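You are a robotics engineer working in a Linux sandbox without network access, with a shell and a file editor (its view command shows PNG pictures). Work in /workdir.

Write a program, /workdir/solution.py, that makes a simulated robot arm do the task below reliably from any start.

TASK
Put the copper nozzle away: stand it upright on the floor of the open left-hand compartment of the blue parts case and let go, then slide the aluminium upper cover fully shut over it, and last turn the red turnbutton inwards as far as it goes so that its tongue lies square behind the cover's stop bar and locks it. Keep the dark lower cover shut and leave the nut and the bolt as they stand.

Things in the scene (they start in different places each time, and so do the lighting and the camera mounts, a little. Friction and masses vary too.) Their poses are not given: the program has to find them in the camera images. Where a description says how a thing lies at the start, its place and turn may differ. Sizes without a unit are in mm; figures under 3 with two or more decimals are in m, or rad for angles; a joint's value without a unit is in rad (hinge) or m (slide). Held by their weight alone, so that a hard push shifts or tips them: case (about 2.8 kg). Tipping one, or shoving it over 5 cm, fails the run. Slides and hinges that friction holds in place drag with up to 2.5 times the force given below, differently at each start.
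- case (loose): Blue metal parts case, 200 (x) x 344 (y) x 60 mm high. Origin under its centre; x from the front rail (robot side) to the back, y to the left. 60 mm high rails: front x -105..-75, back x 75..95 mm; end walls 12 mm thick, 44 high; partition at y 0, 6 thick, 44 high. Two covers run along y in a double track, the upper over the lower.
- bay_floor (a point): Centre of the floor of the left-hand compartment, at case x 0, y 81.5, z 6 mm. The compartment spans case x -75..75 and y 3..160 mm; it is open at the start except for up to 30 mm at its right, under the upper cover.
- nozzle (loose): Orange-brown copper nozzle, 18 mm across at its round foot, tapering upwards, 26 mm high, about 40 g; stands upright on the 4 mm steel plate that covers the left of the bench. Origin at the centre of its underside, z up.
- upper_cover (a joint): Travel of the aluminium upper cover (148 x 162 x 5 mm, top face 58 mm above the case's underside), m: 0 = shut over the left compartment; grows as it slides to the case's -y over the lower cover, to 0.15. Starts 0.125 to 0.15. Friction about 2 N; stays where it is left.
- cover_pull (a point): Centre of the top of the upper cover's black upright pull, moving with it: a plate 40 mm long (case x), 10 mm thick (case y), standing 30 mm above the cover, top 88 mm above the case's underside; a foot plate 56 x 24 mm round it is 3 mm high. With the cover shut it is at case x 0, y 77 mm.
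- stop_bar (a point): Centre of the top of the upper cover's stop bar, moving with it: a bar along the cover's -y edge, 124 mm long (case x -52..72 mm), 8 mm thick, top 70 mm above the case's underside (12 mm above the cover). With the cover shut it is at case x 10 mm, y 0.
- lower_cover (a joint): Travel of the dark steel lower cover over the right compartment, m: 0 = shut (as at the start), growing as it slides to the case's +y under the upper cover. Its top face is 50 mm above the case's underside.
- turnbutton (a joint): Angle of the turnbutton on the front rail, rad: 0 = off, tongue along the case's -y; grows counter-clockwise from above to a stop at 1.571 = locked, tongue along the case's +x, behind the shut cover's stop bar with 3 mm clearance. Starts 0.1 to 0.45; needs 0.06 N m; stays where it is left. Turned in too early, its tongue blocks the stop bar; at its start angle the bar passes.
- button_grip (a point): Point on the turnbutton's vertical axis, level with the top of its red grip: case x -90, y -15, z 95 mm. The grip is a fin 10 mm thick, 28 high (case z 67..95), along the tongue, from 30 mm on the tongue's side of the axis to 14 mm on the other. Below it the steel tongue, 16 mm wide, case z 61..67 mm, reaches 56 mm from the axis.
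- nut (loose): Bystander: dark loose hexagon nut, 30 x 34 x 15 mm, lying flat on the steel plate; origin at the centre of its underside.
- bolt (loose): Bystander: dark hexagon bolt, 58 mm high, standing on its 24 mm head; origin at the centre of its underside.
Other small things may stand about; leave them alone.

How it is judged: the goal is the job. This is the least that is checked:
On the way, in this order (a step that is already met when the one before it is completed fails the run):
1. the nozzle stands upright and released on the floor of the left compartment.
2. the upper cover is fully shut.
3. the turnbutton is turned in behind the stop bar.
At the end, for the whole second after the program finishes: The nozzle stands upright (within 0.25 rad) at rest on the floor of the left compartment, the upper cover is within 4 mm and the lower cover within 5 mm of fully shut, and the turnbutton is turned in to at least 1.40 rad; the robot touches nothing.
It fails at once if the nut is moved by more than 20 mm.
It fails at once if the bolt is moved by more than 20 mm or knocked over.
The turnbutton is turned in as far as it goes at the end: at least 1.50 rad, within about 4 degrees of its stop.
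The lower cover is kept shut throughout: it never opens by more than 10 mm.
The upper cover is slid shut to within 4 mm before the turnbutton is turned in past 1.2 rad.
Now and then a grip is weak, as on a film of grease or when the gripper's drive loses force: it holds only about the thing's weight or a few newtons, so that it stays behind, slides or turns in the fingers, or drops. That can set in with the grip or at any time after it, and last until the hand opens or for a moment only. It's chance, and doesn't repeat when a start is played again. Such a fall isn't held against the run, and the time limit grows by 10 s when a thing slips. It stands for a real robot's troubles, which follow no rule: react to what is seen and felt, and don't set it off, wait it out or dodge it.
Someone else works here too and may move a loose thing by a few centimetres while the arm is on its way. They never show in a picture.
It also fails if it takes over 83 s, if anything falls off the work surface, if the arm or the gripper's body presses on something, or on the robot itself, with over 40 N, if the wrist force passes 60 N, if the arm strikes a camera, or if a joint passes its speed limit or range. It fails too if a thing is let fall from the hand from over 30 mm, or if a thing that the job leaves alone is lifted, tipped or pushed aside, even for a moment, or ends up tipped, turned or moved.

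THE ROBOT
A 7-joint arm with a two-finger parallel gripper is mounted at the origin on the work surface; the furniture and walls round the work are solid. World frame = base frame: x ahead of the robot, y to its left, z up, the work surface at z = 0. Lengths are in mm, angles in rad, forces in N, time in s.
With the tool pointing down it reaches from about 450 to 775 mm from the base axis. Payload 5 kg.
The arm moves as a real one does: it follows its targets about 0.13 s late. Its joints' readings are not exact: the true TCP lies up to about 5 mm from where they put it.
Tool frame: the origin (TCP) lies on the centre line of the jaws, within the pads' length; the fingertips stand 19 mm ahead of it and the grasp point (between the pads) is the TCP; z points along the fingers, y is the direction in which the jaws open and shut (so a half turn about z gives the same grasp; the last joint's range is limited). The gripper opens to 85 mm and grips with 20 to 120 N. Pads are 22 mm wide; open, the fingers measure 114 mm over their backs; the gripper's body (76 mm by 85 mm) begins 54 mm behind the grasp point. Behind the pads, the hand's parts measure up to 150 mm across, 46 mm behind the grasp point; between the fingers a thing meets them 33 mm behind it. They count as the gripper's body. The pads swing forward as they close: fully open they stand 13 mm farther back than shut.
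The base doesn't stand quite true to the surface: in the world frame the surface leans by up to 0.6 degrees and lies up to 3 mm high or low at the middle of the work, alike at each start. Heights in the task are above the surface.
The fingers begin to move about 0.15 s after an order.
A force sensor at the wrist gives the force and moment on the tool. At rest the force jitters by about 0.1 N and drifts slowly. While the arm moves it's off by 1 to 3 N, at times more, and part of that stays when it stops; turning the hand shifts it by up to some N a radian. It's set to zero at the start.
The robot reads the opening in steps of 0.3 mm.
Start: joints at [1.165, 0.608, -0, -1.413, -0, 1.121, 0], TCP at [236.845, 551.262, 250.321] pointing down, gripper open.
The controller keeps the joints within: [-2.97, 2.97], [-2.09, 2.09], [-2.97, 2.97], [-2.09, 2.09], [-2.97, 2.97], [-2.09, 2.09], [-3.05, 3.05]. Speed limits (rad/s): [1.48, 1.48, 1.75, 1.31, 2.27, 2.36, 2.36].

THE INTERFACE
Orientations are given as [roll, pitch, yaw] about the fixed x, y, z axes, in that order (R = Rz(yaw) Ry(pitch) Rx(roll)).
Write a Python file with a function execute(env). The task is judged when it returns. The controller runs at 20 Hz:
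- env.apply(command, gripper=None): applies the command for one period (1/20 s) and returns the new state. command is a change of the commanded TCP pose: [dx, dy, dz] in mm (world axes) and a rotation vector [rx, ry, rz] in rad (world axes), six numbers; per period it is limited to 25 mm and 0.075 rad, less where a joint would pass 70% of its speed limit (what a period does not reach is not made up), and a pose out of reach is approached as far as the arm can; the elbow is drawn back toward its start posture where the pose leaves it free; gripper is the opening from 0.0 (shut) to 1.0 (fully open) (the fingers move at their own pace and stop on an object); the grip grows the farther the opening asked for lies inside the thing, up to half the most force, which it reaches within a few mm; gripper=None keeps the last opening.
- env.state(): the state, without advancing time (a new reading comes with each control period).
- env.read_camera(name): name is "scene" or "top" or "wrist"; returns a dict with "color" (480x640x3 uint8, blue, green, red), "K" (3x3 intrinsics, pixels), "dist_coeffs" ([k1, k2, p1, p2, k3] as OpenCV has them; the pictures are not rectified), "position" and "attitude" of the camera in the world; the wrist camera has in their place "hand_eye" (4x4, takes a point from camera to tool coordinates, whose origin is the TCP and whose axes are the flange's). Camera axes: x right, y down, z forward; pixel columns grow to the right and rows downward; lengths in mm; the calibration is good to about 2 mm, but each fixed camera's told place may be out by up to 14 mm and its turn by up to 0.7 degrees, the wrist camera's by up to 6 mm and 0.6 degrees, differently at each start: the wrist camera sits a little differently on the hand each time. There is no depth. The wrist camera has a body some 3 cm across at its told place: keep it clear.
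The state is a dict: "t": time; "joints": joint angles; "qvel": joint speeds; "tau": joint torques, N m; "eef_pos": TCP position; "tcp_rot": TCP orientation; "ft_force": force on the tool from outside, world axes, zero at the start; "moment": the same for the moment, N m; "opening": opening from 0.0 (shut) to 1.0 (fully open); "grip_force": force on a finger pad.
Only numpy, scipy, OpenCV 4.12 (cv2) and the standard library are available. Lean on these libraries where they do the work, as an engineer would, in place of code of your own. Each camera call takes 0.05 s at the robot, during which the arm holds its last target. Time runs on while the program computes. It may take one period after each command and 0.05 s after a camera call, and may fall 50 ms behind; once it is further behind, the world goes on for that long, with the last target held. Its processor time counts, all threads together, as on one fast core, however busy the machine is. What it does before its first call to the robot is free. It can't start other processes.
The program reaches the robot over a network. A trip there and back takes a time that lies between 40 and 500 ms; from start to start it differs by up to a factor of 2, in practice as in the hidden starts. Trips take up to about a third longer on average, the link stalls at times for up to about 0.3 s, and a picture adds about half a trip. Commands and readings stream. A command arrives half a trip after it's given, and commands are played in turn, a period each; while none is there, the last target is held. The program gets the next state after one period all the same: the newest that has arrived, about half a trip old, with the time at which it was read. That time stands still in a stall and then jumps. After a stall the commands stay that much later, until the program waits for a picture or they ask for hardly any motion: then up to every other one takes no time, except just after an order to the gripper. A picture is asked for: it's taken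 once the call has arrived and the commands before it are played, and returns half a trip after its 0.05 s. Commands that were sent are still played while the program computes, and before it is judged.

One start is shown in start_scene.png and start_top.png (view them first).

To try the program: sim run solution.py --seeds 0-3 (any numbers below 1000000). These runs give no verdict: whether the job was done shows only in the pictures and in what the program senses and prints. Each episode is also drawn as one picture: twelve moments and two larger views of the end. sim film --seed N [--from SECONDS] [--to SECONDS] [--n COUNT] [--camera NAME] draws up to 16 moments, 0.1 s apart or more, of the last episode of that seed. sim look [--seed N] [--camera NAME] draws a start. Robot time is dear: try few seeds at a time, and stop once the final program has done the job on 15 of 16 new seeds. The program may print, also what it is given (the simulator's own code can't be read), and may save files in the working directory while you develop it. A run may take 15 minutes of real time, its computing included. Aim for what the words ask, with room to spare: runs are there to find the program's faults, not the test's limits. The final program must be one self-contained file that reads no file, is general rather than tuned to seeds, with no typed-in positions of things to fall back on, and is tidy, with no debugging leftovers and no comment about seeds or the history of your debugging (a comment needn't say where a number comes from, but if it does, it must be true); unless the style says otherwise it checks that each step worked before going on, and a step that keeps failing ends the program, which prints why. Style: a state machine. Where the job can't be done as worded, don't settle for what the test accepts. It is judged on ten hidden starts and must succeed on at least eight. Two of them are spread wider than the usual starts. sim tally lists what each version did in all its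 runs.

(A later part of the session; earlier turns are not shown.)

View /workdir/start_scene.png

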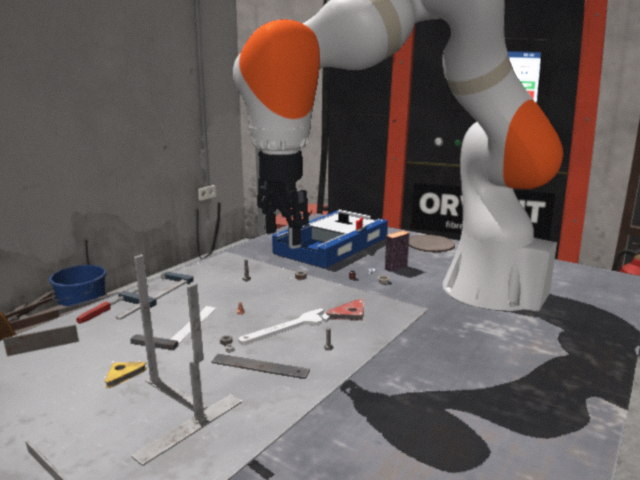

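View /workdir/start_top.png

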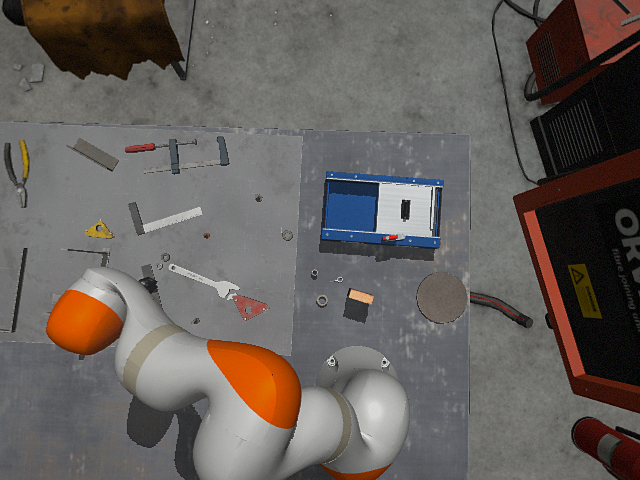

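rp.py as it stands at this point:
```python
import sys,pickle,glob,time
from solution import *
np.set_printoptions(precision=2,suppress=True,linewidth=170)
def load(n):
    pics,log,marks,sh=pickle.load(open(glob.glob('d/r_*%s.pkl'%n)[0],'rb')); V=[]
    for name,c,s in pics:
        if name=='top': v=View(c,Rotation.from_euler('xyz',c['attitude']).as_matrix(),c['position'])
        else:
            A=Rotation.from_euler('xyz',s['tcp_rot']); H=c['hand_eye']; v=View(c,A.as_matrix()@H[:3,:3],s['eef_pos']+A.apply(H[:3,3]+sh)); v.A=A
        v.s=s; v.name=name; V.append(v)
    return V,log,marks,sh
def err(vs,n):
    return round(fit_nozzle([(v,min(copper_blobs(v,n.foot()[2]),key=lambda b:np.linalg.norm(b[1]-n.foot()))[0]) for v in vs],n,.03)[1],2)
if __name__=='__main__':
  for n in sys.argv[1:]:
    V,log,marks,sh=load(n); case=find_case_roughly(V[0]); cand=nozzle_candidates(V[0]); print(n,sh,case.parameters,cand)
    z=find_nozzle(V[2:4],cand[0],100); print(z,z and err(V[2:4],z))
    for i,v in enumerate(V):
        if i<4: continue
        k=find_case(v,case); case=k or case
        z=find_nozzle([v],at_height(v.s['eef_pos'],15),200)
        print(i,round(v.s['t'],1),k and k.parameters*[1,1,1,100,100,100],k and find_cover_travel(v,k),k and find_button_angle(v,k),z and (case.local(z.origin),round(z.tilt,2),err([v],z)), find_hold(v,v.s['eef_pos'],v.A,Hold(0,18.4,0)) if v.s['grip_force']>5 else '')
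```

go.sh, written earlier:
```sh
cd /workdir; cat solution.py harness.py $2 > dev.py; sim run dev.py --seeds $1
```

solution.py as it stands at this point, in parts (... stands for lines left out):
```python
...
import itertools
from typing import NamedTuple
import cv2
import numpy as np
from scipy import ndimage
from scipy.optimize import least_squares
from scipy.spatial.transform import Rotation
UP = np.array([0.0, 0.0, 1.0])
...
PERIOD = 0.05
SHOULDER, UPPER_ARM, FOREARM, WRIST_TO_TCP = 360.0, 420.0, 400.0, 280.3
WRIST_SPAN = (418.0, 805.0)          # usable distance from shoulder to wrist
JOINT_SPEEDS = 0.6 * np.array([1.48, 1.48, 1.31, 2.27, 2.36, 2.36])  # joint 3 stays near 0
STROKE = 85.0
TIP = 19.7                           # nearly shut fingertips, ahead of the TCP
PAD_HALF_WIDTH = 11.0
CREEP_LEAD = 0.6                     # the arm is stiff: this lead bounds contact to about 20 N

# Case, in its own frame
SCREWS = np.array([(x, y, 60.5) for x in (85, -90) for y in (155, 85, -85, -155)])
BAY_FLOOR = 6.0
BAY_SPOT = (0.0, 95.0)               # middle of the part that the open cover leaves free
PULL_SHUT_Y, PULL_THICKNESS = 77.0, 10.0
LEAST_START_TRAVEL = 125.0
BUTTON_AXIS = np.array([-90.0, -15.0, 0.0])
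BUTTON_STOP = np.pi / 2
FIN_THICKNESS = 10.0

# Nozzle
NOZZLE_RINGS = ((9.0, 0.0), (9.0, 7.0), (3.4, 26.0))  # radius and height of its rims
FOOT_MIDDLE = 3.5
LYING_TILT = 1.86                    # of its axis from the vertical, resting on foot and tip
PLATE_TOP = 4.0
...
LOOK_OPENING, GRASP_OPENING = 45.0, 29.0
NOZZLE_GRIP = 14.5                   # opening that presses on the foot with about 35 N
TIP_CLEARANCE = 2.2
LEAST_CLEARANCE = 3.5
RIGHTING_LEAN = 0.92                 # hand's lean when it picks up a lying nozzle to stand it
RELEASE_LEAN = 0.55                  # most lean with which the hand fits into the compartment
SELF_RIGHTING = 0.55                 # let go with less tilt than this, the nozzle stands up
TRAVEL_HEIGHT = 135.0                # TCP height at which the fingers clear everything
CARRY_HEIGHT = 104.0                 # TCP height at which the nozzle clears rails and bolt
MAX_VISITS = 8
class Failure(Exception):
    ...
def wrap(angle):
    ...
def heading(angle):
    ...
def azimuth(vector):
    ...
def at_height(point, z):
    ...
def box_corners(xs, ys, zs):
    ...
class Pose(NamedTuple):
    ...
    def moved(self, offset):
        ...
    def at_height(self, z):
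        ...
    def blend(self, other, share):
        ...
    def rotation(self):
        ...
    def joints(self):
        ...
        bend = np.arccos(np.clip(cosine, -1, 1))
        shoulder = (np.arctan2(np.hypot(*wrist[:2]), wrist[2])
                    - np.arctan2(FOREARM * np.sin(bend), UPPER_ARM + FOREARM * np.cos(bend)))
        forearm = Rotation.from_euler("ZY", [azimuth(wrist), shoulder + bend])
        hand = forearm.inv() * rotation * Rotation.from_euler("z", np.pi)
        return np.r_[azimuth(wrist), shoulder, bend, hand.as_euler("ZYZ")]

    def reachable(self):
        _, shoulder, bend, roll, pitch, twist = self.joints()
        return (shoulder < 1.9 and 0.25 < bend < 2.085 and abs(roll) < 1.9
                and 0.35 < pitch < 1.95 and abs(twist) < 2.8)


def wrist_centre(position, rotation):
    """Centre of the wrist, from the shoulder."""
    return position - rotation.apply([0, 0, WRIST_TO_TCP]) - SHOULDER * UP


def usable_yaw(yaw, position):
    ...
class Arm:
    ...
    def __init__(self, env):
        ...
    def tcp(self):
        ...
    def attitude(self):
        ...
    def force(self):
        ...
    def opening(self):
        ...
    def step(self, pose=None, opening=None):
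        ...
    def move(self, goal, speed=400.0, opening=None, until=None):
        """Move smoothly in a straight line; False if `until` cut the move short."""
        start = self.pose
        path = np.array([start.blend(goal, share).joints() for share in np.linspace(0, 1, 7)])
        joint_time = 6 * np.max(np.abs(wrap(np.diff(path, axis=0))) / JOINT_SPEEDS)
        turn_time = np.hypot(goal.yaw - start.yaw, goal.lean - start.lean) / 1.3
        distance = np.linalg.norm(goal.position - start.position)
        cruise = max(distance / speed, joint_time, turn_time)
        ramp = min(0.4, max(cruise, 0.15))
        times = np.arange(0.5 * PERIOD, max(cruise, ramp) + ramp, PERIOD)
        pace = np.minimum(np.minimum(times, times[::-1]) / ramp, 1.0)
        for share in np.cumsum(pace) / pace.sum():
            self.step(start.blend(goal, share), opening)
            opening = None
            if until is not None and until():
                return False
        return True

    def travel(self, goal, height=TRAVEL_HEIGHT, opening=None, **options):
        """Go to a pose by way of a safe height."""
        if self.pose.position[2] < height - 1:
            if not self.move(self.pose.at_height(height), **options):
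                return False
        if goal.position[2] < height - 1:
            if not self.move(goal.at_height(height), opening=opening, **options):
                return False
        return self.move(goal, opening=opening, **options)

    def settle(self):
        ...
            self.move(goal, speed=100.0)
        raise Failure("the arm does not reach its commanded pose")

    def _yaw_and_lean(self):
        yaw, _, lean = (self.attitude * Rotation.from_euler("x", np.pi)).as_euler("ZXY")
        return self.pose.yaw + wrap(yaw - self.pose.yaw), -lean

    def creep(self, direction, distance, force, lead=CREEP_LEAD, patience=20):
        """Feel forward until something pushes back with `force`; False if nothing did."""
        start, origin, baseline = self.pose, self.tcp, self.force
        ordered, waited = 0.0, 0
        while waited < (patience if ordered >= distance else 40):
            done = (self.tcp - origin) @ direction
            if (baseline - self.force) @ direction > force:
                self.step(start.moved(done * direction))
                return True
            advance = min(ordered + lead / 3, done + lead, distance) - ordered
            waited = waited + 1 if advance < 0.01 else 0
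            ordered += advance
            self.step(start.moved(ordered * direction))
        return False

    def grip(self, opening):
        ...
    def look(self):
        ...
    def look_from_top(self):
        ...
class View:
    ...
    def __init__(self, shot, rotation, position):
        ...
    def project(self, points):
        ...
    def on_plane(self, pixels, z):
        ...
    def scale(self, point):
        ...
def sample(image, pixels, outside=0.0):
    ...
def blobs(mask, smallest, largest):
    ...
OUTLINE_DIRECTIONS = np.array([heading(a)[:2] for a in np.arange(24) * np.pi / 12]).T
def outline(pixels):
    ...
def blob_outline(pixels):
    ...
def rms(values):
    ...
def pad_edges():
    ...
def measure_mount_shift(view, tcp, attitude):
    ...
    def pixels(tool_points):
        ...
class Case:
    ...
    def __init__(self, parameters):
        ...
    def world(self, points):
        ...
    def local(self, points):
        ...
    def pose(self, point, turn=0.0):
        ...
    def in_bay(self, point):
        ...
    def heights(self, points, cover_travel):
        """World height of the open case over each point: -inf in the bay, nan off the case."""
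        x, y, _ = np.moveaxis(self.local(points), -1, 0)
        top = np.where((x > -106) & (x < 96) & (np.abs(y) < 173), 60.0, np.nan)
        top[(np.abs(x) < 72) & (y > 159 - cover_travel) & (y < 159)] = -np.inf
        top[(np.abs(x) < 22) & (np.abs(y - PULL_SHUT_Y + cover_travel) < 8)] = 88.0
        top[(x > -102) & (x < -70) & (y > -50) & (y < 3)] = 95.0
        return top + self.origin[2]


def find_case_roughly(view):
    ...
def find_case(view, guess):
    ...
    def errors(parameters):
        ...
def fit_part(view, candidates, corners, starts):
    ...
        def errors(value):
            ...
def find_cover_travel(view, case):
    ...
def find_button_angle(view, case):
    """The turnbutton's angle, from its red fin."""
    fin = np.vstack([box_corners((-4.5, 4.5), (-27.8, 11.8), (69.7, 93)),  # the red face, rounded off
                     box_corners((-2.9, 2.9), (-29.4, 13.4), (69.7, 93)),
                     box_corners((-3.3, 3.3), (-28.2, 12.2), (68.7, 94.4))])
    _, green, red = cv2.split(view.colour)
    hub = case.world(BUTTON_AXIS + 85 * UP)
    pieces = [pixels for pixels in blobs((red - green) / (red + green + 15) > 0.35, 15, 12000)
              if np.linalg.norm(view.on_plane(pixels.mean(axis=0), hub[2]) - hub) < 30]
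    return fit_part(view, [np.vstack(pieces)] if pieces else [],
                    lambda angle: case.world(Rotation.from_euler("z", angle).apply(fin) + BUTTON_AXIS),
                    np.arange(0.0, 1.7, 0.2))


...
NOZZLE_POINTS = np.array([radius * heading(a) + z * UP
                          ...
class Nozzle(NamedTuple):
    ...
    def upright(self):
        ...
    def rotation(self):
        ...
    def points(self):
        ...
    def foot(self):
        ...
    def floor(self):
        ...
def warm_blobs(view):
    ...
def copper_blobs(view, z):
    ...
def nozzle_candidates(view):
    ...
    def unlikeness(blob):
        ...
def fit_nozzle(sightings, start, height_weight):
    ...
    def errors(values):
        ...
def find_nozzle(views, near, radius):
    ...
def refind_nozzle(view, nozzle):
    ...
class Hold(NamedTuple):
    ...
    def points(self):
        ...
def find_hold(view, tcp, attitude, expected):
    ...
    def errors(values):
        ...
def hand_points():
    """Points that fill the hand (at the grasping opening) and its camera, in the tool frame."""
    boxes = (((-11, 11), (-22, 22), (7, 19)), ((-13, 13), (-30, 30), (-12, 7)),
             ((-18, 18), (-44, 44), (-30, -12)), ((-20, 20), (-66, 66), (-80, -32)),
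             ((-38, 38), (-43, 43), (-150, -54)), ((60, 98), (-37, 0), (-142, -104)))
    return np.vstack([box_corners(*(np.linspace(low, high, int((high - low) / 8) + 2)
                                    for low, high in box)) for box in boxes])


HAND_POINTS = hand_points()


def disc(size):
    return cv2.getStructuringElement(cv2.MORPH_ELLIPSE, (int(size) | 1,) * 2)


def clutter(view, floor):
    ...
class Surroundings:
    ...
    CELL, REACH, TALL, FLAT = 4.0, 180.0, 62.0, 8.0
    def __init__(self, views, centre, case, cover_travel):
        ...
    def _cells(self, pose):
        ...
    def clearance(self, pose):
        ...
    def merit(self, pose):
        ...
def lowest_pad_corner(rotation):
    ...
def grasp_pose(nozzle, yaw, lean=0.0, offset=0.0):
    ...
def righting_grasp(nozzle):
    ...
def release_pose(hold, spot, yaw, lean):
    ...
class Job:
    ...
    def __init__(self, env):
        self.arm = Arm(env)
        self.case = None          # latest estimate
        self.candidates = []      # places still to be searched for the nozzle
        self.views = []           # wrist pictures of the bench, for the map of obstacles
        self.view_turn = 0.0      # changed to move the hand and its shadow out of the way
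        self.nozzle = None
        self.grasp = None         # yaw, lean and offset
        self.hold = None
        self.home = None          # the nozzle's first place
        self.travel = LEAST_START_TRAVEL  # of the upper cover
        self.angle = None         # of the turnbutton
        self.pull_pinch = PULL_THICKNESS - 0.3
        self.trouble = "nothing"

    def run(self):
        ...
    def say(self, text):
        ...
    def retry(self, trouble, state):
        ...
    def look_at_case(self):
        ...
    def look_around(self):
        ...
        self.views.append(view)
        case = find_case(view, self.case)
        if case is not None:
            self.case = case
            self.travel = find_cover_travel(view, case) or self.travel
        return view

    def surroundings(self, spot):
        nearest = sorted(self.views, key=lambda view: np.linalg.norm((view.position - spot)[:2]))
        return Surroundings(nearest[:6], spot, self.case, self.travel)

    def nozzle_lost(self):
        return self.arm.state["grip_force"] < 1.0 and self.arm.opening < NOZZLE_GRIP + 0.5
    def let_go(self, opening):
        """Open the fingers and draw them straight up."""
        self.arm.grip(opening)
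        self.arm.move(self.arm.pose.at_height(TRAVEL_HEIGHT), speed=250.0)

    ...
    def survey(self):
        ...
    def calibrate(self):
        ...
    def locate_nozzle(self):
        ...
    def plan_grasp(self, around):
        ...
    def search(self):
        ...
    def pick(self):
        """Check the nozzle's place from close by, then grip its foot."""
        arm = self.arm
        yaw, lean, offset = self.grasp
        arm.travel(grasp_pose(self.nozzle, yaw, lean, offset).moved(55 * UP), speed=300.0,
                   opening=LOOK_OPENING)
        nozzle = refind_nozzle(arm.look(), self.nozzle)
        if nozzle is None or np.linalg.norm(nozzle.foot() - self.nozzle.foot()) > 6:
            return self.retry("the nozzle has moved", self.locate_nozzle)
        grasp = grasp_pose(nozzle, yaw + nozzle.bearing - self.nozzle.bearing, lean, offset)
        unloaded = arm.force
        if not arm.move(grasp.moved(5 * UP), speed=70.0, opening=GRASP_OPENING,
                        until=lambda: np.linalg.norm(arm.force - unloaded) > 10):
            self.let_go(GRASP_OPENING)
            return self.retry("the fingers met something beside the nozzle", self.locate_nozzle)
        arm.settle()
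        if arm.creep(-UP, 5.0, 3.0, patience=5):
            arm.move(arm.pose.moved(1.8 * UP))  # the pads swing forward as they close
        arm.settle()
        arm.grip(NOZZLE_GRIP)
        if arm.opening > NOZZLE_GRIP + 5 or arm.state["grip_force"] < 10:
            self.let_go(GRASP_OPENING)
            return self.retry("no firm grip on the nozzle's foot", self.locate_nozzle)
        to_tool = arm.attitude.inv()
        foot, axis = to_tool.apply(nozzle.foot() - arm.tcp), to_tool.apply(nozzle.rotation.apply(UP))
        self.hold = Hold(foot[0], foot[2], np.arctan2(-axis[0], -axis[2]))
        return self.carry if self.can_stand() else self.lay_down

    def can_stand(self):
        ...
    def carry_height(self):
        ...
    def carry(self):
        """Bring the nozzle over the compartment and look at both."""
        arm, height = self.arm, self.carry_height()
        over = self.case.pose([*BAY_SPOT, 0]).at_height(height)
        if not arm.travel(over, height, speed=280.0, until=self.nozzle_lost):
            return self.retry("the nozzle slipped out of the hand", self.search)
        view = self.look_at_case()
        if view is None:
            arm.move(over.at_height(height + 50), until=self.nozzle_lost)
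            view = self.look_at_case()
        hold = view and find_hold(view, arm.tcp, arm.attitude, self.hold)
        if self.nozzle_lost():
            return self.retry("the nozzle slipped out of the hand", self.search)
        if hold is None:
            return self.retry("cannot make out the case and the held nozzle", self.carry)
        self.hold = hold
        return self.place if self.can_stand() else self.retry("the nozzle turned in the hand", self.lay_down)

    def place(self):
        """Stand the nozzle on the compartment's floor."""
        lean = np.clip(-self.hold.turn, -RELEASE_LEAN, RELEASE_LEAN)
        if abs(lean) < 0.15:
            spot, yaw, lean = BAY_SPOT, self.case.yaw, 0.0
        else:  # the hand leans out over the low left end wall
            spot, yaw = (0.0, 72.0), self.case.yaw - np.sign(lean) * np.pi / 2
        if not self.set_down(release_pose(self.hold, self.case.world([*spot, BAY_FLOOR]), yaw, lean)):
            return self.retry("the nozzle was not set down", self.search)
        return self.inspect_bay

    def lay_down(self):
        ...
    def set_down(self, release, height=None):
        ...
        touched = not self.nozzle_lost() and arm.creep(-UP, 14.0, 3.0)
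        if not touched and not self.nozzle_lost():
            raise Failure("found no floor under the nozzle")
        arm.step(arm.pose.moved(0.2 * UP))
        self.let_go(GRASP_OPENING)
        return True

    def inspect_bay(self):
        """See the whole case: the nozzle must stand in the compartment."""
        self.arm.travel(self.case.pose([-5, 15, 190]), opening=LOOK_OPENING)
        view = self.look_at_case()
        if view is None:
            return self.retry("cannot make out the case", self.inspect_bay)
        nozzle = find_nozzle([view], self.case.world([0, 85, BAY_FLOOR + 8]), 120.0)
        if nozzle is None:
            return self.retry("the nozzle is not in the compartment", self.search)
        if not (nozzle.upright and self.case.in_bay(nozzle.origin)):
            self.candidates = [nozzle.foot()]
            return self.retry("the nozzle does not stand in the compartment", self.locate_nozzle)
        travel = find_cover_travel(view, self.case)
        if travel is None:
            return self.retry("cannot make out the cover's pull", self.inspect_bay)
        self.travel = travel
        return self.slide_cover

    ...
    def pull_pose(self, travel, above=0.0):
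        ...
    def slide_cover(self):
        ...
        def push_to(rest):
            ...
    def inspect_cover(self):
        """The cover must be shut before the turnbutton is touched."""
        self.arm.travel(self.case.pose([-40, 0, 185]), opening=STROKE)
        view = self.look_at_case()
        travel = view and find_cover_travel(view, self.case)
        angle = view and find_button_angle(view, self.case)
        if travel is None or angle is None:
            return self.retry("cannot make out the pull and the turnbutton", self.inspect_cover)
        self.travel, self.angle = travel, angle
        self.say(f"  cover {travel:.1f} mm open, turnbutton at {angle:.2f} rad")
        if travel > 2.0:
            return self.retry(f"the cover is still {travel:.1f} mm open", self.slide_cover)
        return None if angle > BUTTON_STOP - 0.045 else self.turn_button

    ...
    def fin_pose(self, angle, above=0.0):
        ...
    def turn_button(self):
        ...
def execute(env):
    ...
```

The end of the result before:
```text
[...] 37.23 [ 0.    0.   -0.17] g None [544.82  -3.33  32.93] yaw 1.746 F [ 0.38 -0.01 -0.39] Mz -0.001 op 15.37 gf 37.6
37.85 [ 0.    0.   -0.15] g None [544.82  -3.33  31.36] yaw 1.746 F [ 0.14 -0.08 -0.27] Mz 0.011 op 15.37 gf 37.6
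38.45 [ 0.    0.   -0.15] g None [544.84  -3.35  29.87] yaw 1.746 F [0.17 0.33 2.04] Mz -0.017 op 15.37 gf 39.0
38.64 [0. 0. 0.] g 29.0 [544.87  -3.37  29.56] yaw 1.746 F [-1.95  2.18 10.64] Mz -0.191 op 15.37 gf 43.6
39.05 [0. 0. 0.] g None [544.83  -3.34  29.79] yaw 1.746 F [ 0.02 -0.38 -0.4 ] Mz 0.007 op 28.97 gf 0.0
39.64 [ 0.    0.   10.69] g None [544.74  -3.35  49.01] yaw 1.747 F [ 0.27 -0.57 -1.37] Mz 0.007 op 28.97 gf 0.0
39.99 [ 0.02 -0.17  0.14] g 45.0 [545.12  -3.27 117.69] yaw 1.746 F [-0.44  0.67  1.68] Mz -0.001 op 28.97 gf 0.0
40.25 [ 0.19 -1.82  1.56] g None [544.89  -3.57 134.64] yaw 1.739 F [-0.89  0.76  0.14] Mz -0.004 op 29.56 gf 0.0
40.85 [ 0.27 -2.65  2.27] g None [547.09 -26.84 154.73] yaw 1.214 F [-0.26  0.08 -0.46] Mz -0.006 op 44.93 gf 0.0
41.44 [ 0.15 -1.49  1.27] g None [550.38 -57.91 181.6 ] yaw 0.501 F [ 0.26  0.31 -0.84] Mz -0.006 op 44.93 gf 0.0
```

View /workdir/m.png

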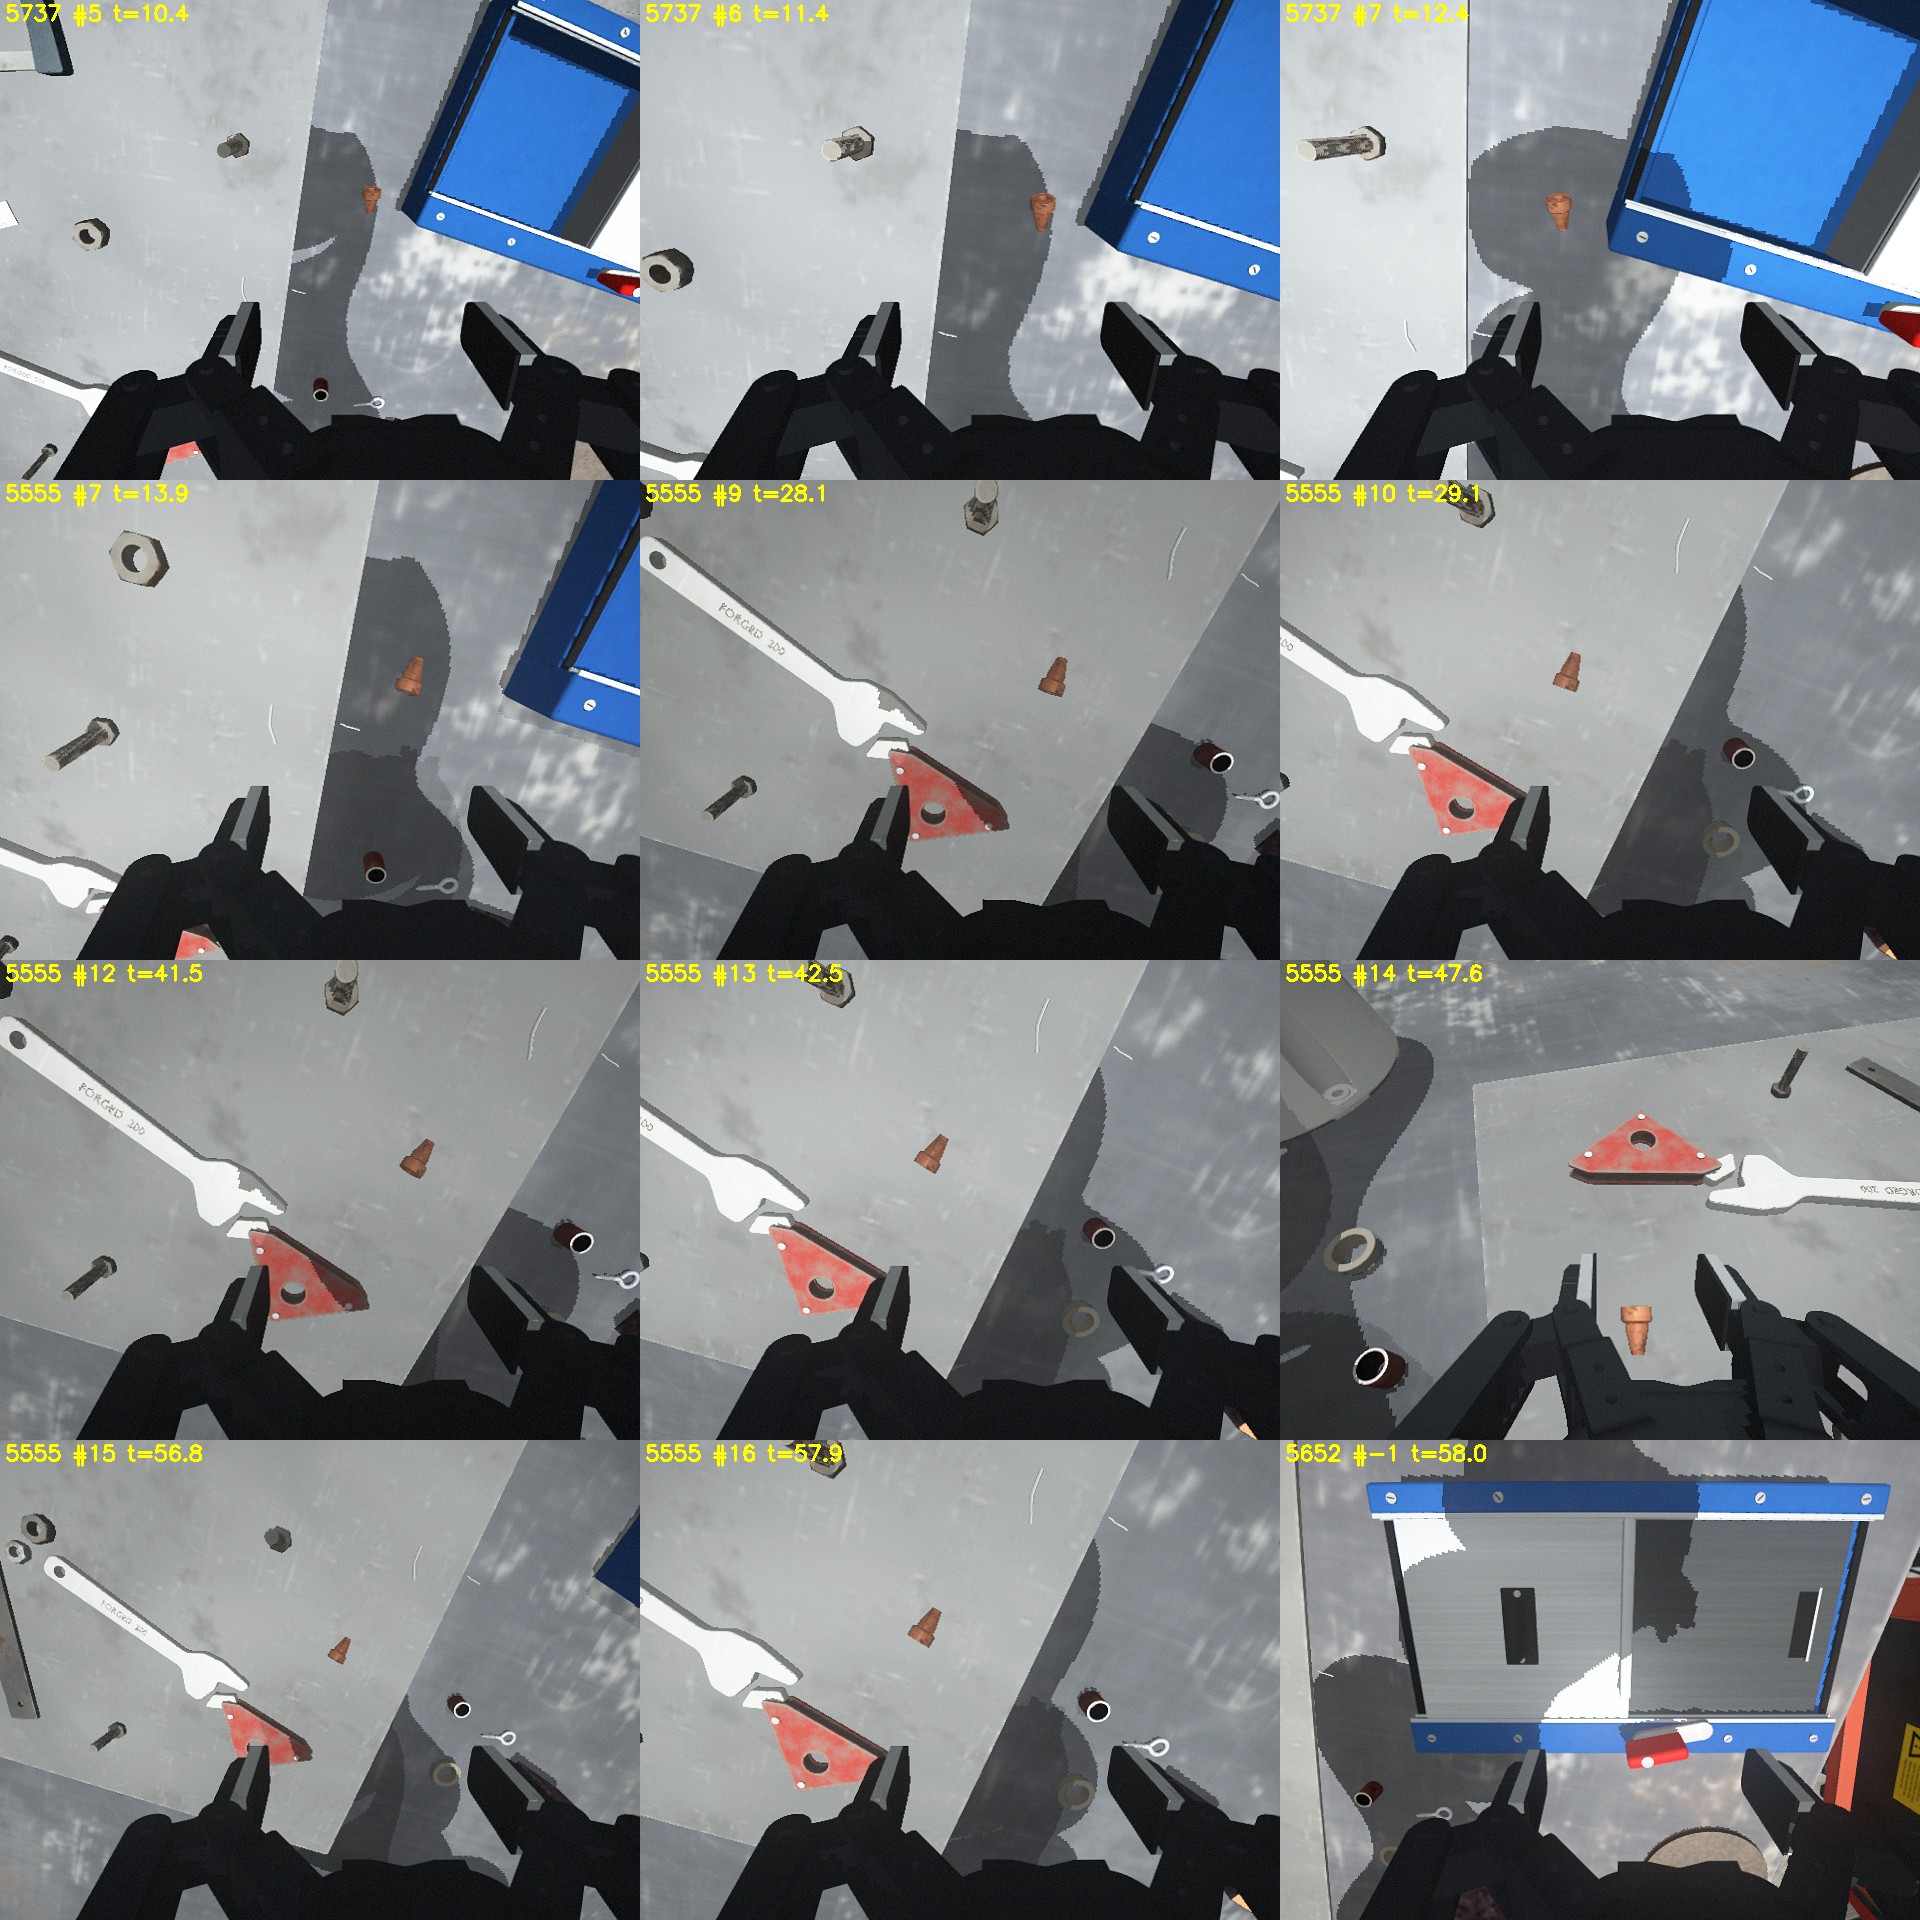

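```bash
cd /workdir; python3 - <<'E'
s=open('solution.py').read()
def rep(a,b):
    global s
    assert a in s, a
    s=s.replace(a,b)
def span(a,b,new):
    global s
    i=s.index(a); j=s.index(b,i); s=s[:i]+new+s[j:]
span("        path = np.array([start.blend","            self.step(start.blend(goal, share), opening)",'''        shares = np.linspace(0, 1, 11)
        path = np.array([start.blend(goal, share).joints() for share in shares])
        tool_time = max(np.linalg.norm(goal.position - start.position) / speed,
                        np.hypot(goal.yaw - start.yaw, goal.lean - start.lean) / 1.3, 1e-3)
        legs = np.maximum((np.abs(wrap(np.diff(path, axis=0))) / JOINT_SPEEDS).max(axis=1),
                          tool_time * np.diff(shares))
        schedule = np.r_[0, np.cumsum(legs)]
        ramp = np.clip(schedule[-1], 0.15, 0.4)
        times = np.arange(0.5 * PERIOD, max(schedule[-1], ramp) + ramp, PERIOD)
        pace = np.minimum(np.minimum(times, times[::-1]) / ramp, 1.0)
        for share in np.interp(np.cumsum(pace) / pace.sum() * schedule[-1], schedule, shares):
''')
span("    def reachable(self):","def wrist_centre",'''    def reachable(self, margin=0.0):
        _, shoulder, bend, roll, pitch, twist = self.joints()
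        return (shoulder < 1.9 and 0.25 + 2 * margin < bend < 2.085 - margin and abs(roll) < 1.9
                and 0.35 + margin < pitch < 1.95 - margin and abs(twist) < 2.8 - margin)


''')
span("    boxes = (((-11, 11)","HAND_POINTS =",'''    boxes = (((-11, 11), (-22, 22), (7, 19)), ((-13, 13), (-30, 30), (-12, 7)),
             ((-15, 15), (-40, 40), (-20, -12)), ((-19, 19), (-54, 54), (-38, -20)),
             ((-20, 20), (-60, 60), (-54, -38)), ((-20, 20), (-68, 68), (-85, -54)),
             ((-38, 38), (-43, 43), (-150, -54)), ((60, 98), (-37, 0), (-142, -104)))
    return np.vstack([box_corners(*(np.linspace(low, high, int((high - low) / 8) + 2)
                                    for low, high in box)) for box in boxes])


''')
rep("""        top[(np.abs(x) < 72) & (y > 159 -""","""        top[(np.abs(x) < 72) & (y > 150) & (y < 173)] = 52.0
        top[(np.abs(x) < 72) & (y > 159 -""")
span("    _, green, red = cv2.split(view.colour)\n    hub","                    lambda angle: case",'''    _, green, red = cv2.split(view.colour)
    redness, hub = (red - green) / (red + green + 15), case.world(BUTTON_AXIS + 85 * UP)
    outlines = []
    for level in (0.35, 0.22, 0.12):  # glare pales the red, and the hub cap may cut it in two
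        pieces = [pixels for pixels in blobs(redness > level, 15, 12000)
                  if np.linalg.norm(view.on_plane(pixels.mean(axis=0), hub[2]) - hub) < 30]
        outlines += [np.vstack(pieces)] if pieces else []
    return fit_part(view, outlines,
''')
rep("""        return self.carry if self.can_stand() else self.lay_down
""","""
        arm.move(arm.pose.moved(8 * UP), speed=40.0)
        arm.settle()
        if arm.state["grip_force"] < 10:
            arm.move(arm.pose.moved(-2 * UP))
            arm.grip(GRASP_OPENING)
            return self.retry("the nozzle does not come up with the hand", self.pick)
        return self.carry if self.can_stand() else self.lay_down
""")
rep("""            arm.move(arm.pose.moved(-2 * UP))
""","")
rep("""        arm.travel(grasp_pose(self.nozzle, yaw, lean, offset).moved(55 * UP), speed=300.0,
                   opening=LOOK_OPENING)
""","""        above = grasp_pose(self.nozzle, yaw, lean, offset).moved(55 * UP)
        arm.travel(above, speed=300.0, opening=LOOK_OPENING)
""")
rep("""        \"\"\"Go to a pose by way of a safe height.\"\"\"
""","""        \"\"\"Go to a pose, by way of a safe height unless it lies straight above or below.\"\"\"
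        if (np.linalg.norm((goal.position - self.pose.position)[:2]) < 6
                and np.hypot(goal.yaw - self.pose.yaw, goal.lean - self.pose.lean) < 0.1):
            height = -np.inf
""")
rep("""        over = self.case.pose([*BAY_SPOT, 0]).at_height(height)
        if not arm.travel(over, height, speed=280.0, until=self.nozzle_lost):
            return self.retry("the nozzle slipped out of the hand", self.search)
""","""        over = self.standing_pose().at_height(height)._replace(lean=0.0)
        if not arm.travel(over, height, speed=220.0, until=self.nozzle_lost):
            return self.dropped()
""")
rep("""        if self.nozzle_lost():
            return self.retry("the nozzle slipped out of the hand", self.search)
""","""        if self.nozzle_lost():
            return self.dropped()
""")
span("    def place(self):","    def inspect_bay(self):",'''    def standing_pose(self):
        lean = np.clip(-self.hold.turn, -RELEASE_LEAN, RELEASE_LEAN)
        if abs(lean) < 0.25:
            spot, yaw, lean = BAY_SPOT, self.case.yaw, 0.0
        else:  # the hand leans out over the low left end wall
            spot, yaw = LEANING_SPOT, self.case.yaw - np.sign(lean) * np.pi / 2
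        return release_pose(self.hold, self.case.world([*spot, BAY_FLOOR]), yaw, lean)

    def place(self):
        """Stand the nozzle on the compartment's floor."""
        held = self.set_down(self.standing_pose(), self.arm.pose.position[2])
        return self.inspect_bay if held else self.dropped()

    def lay_down(self):
        """Lay a toppled nozzle near its first place so that the hand can take it at a slant."""
        around, turn = self.surroundings(self.home), self.hold.turn
        lean = np.clip(np.sign(turn) * LYING_TILT - turn, -0.3, 0.3)
        options = []
        for offset in box_corners((-50, 0, 50, 100), (-50, 0, 50), (0,)):
            for bearing in np.arange(12) * np.pi / 6:
                spot = self.home + offset
                yaws = [usable_yaw(bearing + flip, spot) for flip in (np.pi * (turn > 0), np.pi)]
                turning = abs(yaws[0] - self.arm.pose.yaw) + abs(yaws[1] - 0.5) + abs(yaws[1] - np.pi / 2)
                options.append((turning + np.linalg.norm(offset) / 60, tuple(spot), bearing, yaws[0]))
        for _, spot, bearing, yaw in sorted(options):
            spot = np.array(spot)
            righting = righting_grasp(Nozzle(spot + 10.5 * UP, LYING_TILT, bearing))
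            if not righting.reachable(margin=0.2) or around.merit(righting) < 20:
                continue
            release = release_pose(self.hold, spot, yaw, lean)
            if release.reachable() and around.merit(release) >= 20:
                if not self.set_down(release, self.carry_height(), feel_from=6.0):
                    return self.dropped()
                self.candidates = [spot + 10 * UP]
                return self.locate_nozzle
        raise Failure("there is no room on the plate to stand the toppled nozzle up")

    def set_down(self, release, height, feel_from=3.5):
        """Lower the nozzle until it is felt to touch, and let go; False if it was lost on the way."""
        arm = self.arm
        unloaded = arm.force

        def upset():
            return self.nozzle_lost() or np.linalg.norm(arm.force - unloaded) > 12

        if not (arm.travel(release.moved(28 * UP), height, speed=220.0, until=self.nozzle_lost)
                and arm.move(release.moved(feel_from * UP), speed=25.0, until=upset)):
            return False
        arm.settle()
        if not arm.creep(-UP, feel_from + 10.0, 3.0, until=self.nozzle_lost):
            if self.nozzle_lost():
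                return False
            raise Failure("found no floor under the nozzle")
        arm.step(arm.pose.moved(0.2 * UP))
        self.let_go(GRASP_OPENING)
        return True

    def dropped(self):
        self.let_go(GRASP_OPENING)
        return self.retry("the nozzle slipped out of the hand", self.search)

''')
rep("lead=CREEP_LEAD, patience=20):","lead=CREEP_LEAD, patience=20, until=None):")
rep("""            advance = min(ordered""","""            if until is not None and until():
                break
            advance = min(ordered""")
rep("PULL_SHUT_Y, PULL","LEANING_SPOT = (0.0, 72.0)           # leaves room on the left for a leaning hand\nPULL_SHUT_Y, PULL")
rep("""        self.arm.move(self.arm.pose.at_height(TRAVEL_HEIGHT), speed=250.0)""","""        self.arm.move(self.arm.pose.at_height(max(TRAVEL_HEIGHT, self.arm.pose.position[2])), speed=250.0)""")
rep("self.arm.travel(self.case.pose([-5, 15, 190]), opening=LOOK_OPENING)","self.arm.travel(self.viewpoint([-5, 15, 190]), opening=STROKE)")
rep("self.arm.travel(self.case.pose([-40, 0, 185]), opening=STROKE)","self.arm.travel(self.viewpoint([-40, 0, 185]), opening=STROKE)")
rep("""    def surroundings(self, spot):""","""    def viewpoint(self, point):
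        \"\"\"Pose over the case; a little different after each unclear picture, to move glare and shadow.\"\"\"
        return self.case.pose(np.add(point, (0, 0, 12 * self.unclear)), (0, 0.35, -0.35)[self.unclear % 3])

    def look_again(self, what, state):
        self.unclear += 1
        return self.retry(f"cannot make out {what}", state)

    def surroundings(self, spot):""")
import re
s=re.sub(r'self\.retry\("cannot make out ([^"]*)"',r'self.look_again("\1"',s)
rep("        self.nozzle = None\n","        self.unclear = 0          # number of pictures that could not be read\n        self.nozzle = None\n")
rep("12 * self.unclear)","12 * (self.unclear % 4))")
open('solution.py','w').write(s)
E
python3 rp.py 5652 | cut -c1-150 | tail -9;  time ./go.sh 16-23
```

```text
12 48.7 [560.58 -86.71   3.77  17.47  -1.02   0.4 ] None None (array([-0.52, 77.27,  6.7 ]), 0.0, 0.18) None
13 54.4 [560.63 -86.47   3.74  17.47  -1.     0.33] 0.31424914119117336 0.19739146887269746 None 
14 54.9 [560.71 -86.46   3.76  17.5   -1.03   0.33] 0.22745568135943728 0.19471739002879598 None 
15 55.4 [560.69 -86.47   3.76  17.5   -1.     0.29] 0.2618984891945385 0.19590912976233196 None 
16 55.9 [560.67 -86.46   3.77  17.49  -1.03   0.32] 0.2030260811990551 0.19610012059444198 None 
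17 56.5 [560.67 -86.49   3.77  17.51  -1.01   0.33] 0.1833977223102957 0.1961022683633226 None 
18 57.0 [560.67 -86.48   3.78  17.5   -1.02   0.31] 0.25328015840327966 0.19451279998405063 None 
19 57.5 [560.64 -86.51   3.79  17.5   -1.     0.34] 0.19514940973851344 0.1945350464227245 None 
20 58.0 [560.62 -86.56   3.78  17.48  -0.99   0.3 ] 0.23052774962416406 0.1958936340858772 None 
seed 16: ran (36.73 s, 0.49 s of it while the program computed)
  peaks (forces smoothed over 0.04 s; joint_speed as a share of its limit): {'wrist_N': 22.54, 'joint_speed': 0.48}; upsets: ['nozzle was moved 20 mm at 1.4 s']
  printed:
    d/r_9217768006.pkl
    [  0.0 s] survey
    [  0.0 s] calibrate
    [  0.4 s] locate_nozzle
    [  3.3 s] pick
    [  9.0 s] carry
    [ 11.7 s] place
    [ 16.4 s] inspect_bay
    [ 17.4 s] slide_cover
    [ 26.0 s] inspect_cover
    [ 27.0 s]   cover 0.1 mm open, turnbutton at 0.24 rad
    [ 27.0 s] turn_button
    [ 34.3 s] inspect_cover
    [ 35.3 s]   cover 0.2 mm open, turnbutton at 1.57 rad
    [ 35.3 s] done: the nozzle is put away, the cover shut and the turnbutton locked
seed 17: ran (40.47 s, 0.47 s of it while the program computed)
  peaks (forces smoothed over 0.04 s; joint_speed as a share of its limit): {'wrist_N': 18.73, 'joint_speed': 0.46}
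  printed:
    d/r_9217768004.pkl
    [  0.0 s] survey
    [  0.0 s] calibrate
    [  0.5 s] locate_nozzle
    [  3.3 s] pick
    [ 10.3 s] carry
    [ 13.6 s] place
    [ 19.0 s] inspect_bay
    [ 20.1 s] slide_cover
    [ 28.9 s] inspect_cover
    [ 30.1 s]   cover 0.2 mm open, turnbutton at 0.10 rad
    [ 30.1 s] turn_button
    [ 38.0 s] inspect_cover
    [ 39.1 s]   cover 0.2 mm open, turnbutton at 1.57 rad
    [ 39.1 s] done: the nozzle is put away, the cover shut and the turnbutton locked
seed 18: ran (38.95 s, 0.42 s of it while the program computed)
  peaks (forces smoothed over 0.04 s; joint_speed as a share of its limit): {'wrist_N': 18.39, 'joint_speed': 0.5}; upsets: ['nozzle was moved 35 mm at 1.2 s']
  printed:
    d/r_9217768003.pkl
    [  0.0 s] survey
    [  0.0 s] calibrate
    [  0.4 s] locate_nozzle
    [  3.4 s] pick
    [  9.6 s] carry
    [ 13.1 s] place
    [ 17.8 s] inspect_bay
    [ 19.0 s] slide_cover
    [ 27.4 s] inspect_cover
    [ 28.4 s]   cover 0.3 mm open, turnbutton at 0.32 rad
    [ 28.4 s] turn_button
    [ 36.4 s] inspect_cover
    [ 37.6 s]   cover 0.4 mm open, turnbutton at 1.57 rad
    [ 37.6 s] done: the nozzle is put away, the cover shut and the turnbutton locked
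seed 19: ran (42.18 s, 0.34 s of it while the program computed)
  peaks (forces smoothed over 0.04 s; joint_speed as a share of its limit): {'wrist_N': 18.31, 'joint_speed': 0.47}
  printed:
    d/r_9217768062.pkl
    [  0.0 s] survey
    [  0.0 s] calibrate
    [  0.5 s] locate_nozzle
    [  3.0 s] pick
    [  8.8 s]   the nozzle does not come up with the hand
    [  8.8 s] pick
    [ 13.9 s] carry
    [ 17.5 s] place
    [ 22.5 s] inspect_bay
    [ 23.5 s] slide_cover
    [ 31.7 s] inspect_cover
    [ 32.7 s]   cover 0.2 mm open, turnbutton at 0.34 rad
    [ 32.7 s] turn_button
    [ 39.8 s] inspect_cover
    [ 40.8 s]   cover 0.2 mm open, turnbutton at 1.57 rad
    [ 40.8 s] done: the nozzle is put away, the cover shut and the turnbutton locked
seed 20: ran (39.73 s, 0.36 s of it while the program computed)
  peaks (forces smoothed over 0.04 s; joint_speed as a share of its limit): {'wrist_N': 16.79, 'joint_speed': 0.53}; upsets: ['nozzle was moved 26 mm at 1.1 s']
  printed:
    d/r_9217896461.pkl
    [  0.0 s] survey
    [  0.0 s] calibrate
    [  0.3 s] locate_nozzle
    [  3.3 s] pick
    [ 10.0 s] carry
    [ 13.2 s] place
    [ 18.4 s] inspect_bay
    [ 19.4 s] slide_cover
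    [ 27.5 s] inspect_cover
    [ 28.6 s]   cover -0.2 mm open, turnbutton at 0.20 rad
    [ 28.6 s] turn_button
    [ 37.1 s] inspect_cover
    [ 38.4 s]   cover -0.2 mm open, turnbutton at 1.57 rad
    [ 38.4 s] done: the nozzle is put away, the cover shut and the turnbutton locked
seed 21: ran (37.08 s, 0.26 s of it while the program computed)
  peaks (forces smoothed over 0.04 s; joint_speed as a share of its limit): {'wrist_N': 20.26, 'joint_speed': 0.48}
  printed:
    d/r_9217900984.pkl
    [  0.0 s] survey
    [  0.0 s] calibrate
    [  0.3 s] locate_nozzle
    [  2.9 s] pick
    [  8.9 s] carry
    [ 12.4 s] place
    [ 16.9 s] inspect_bay
    [ 18.0 s] slide_cover
    [ 26.8 s] inspect_cover
    [ 27.8 s]   cover 0.1 mm open, turnbutton at 0.43 rad
    [ 27.8 s] turn_button
    [ 34.7 s] inspect_cover
    [ 35.7 s]   cover 0.1 mm open, turnbutton at 1.57 rad
    [ 35.7 s] done: the nozzle is put away, the cover shut and the turnbutton locked
seed 22: ran (39.08 s, 0.17 s of it while the program computed)
  peaks (forces smoothed over 0.04 s; joint_speed as a share of its limit): {'wrist_N': 16.88, 'joint_speed': 0.45}
  printed:
    d/r_9217902920.pkl
    [  0.0 s] survey
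    [  0.0 s] calibrate
    [  0.3 s] locate_nozzle
    [  3.1 s] pick
    [ 10.4 s] carry
    [ 13.6 s] place
    [ 18.3 s] inspect_bay
    [ 19.4 s] slide_cover
    [ 28.4 s] inspect_cover
    [ 29.6 s]   cover 0.3 mm open, turnbutton at 0.41 rad
    [ 29.6 s] turn_button
    [ 36.8 s] inspect_cover
    [ 37.7 s]   cover 0.4 mm open, turnbutton at 1.57 rad
    [ 37.7 s] done: the nozzle is put away, the cover shut and the turnbutton locked
seed 23: ran (37.34 s, 0.36 s of it while the program computed)
  peaks (forces smoothed over 0.04 s; joint_speed as a share of its limit): {'wrist_N': 17.34, 'joint_speed': 0.47}; upsets: ['nozzle was moved 27 mm at 1.1 s']
  printed:
    d/r_9217928651.pkl
    [  0.0 s] survey
    [  0.0 s] calibrate
    [  0.3 s] locate_nozzle
    [  3.0 s] pick
    [  9.2 s] carry
    [ 12.3 s] place
    [ 17.5 s] inspect_bay
    [ 18.8 s] slide_cover
    [ 26.9 s] inspect_cover
    [ 27.9 s]   cover 0.4 mm open, turnbutton at 0.33 rad
    [ 27.9 s] turn_button
    [ 35.0 s] inspect_cover
    [ 36.0 s]   cover 0.6 mm open, turnbutton at 1.57 rad
    [ 36.0 s] done: the nozzle is put away, the cover shut and the turnbutton locked
seed 16 drawn, picture: /workdir/pics/film_35_16.png
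seed 17 drawn, picture: /workdir/pics/film_35_17.png
seed 18 drawn, picture: /workdir/pics/film_35_18.png
seed 19 drawn, picture: /workdir/pics/film_35_19.png
seed 20 drawn, picture: /workdir/pics/film_35_20.png
seed 21 drawn, picture: /workdir/pics/film_35_21.png
seed 22 drawn, picture: /workdir/pics/film_35_22.png
seed 23 drawn, picture: /workdir/pics/film_35_23.png
8 run

real	5m16.962s
user	0m0.088s
sys	0m0.026s
```

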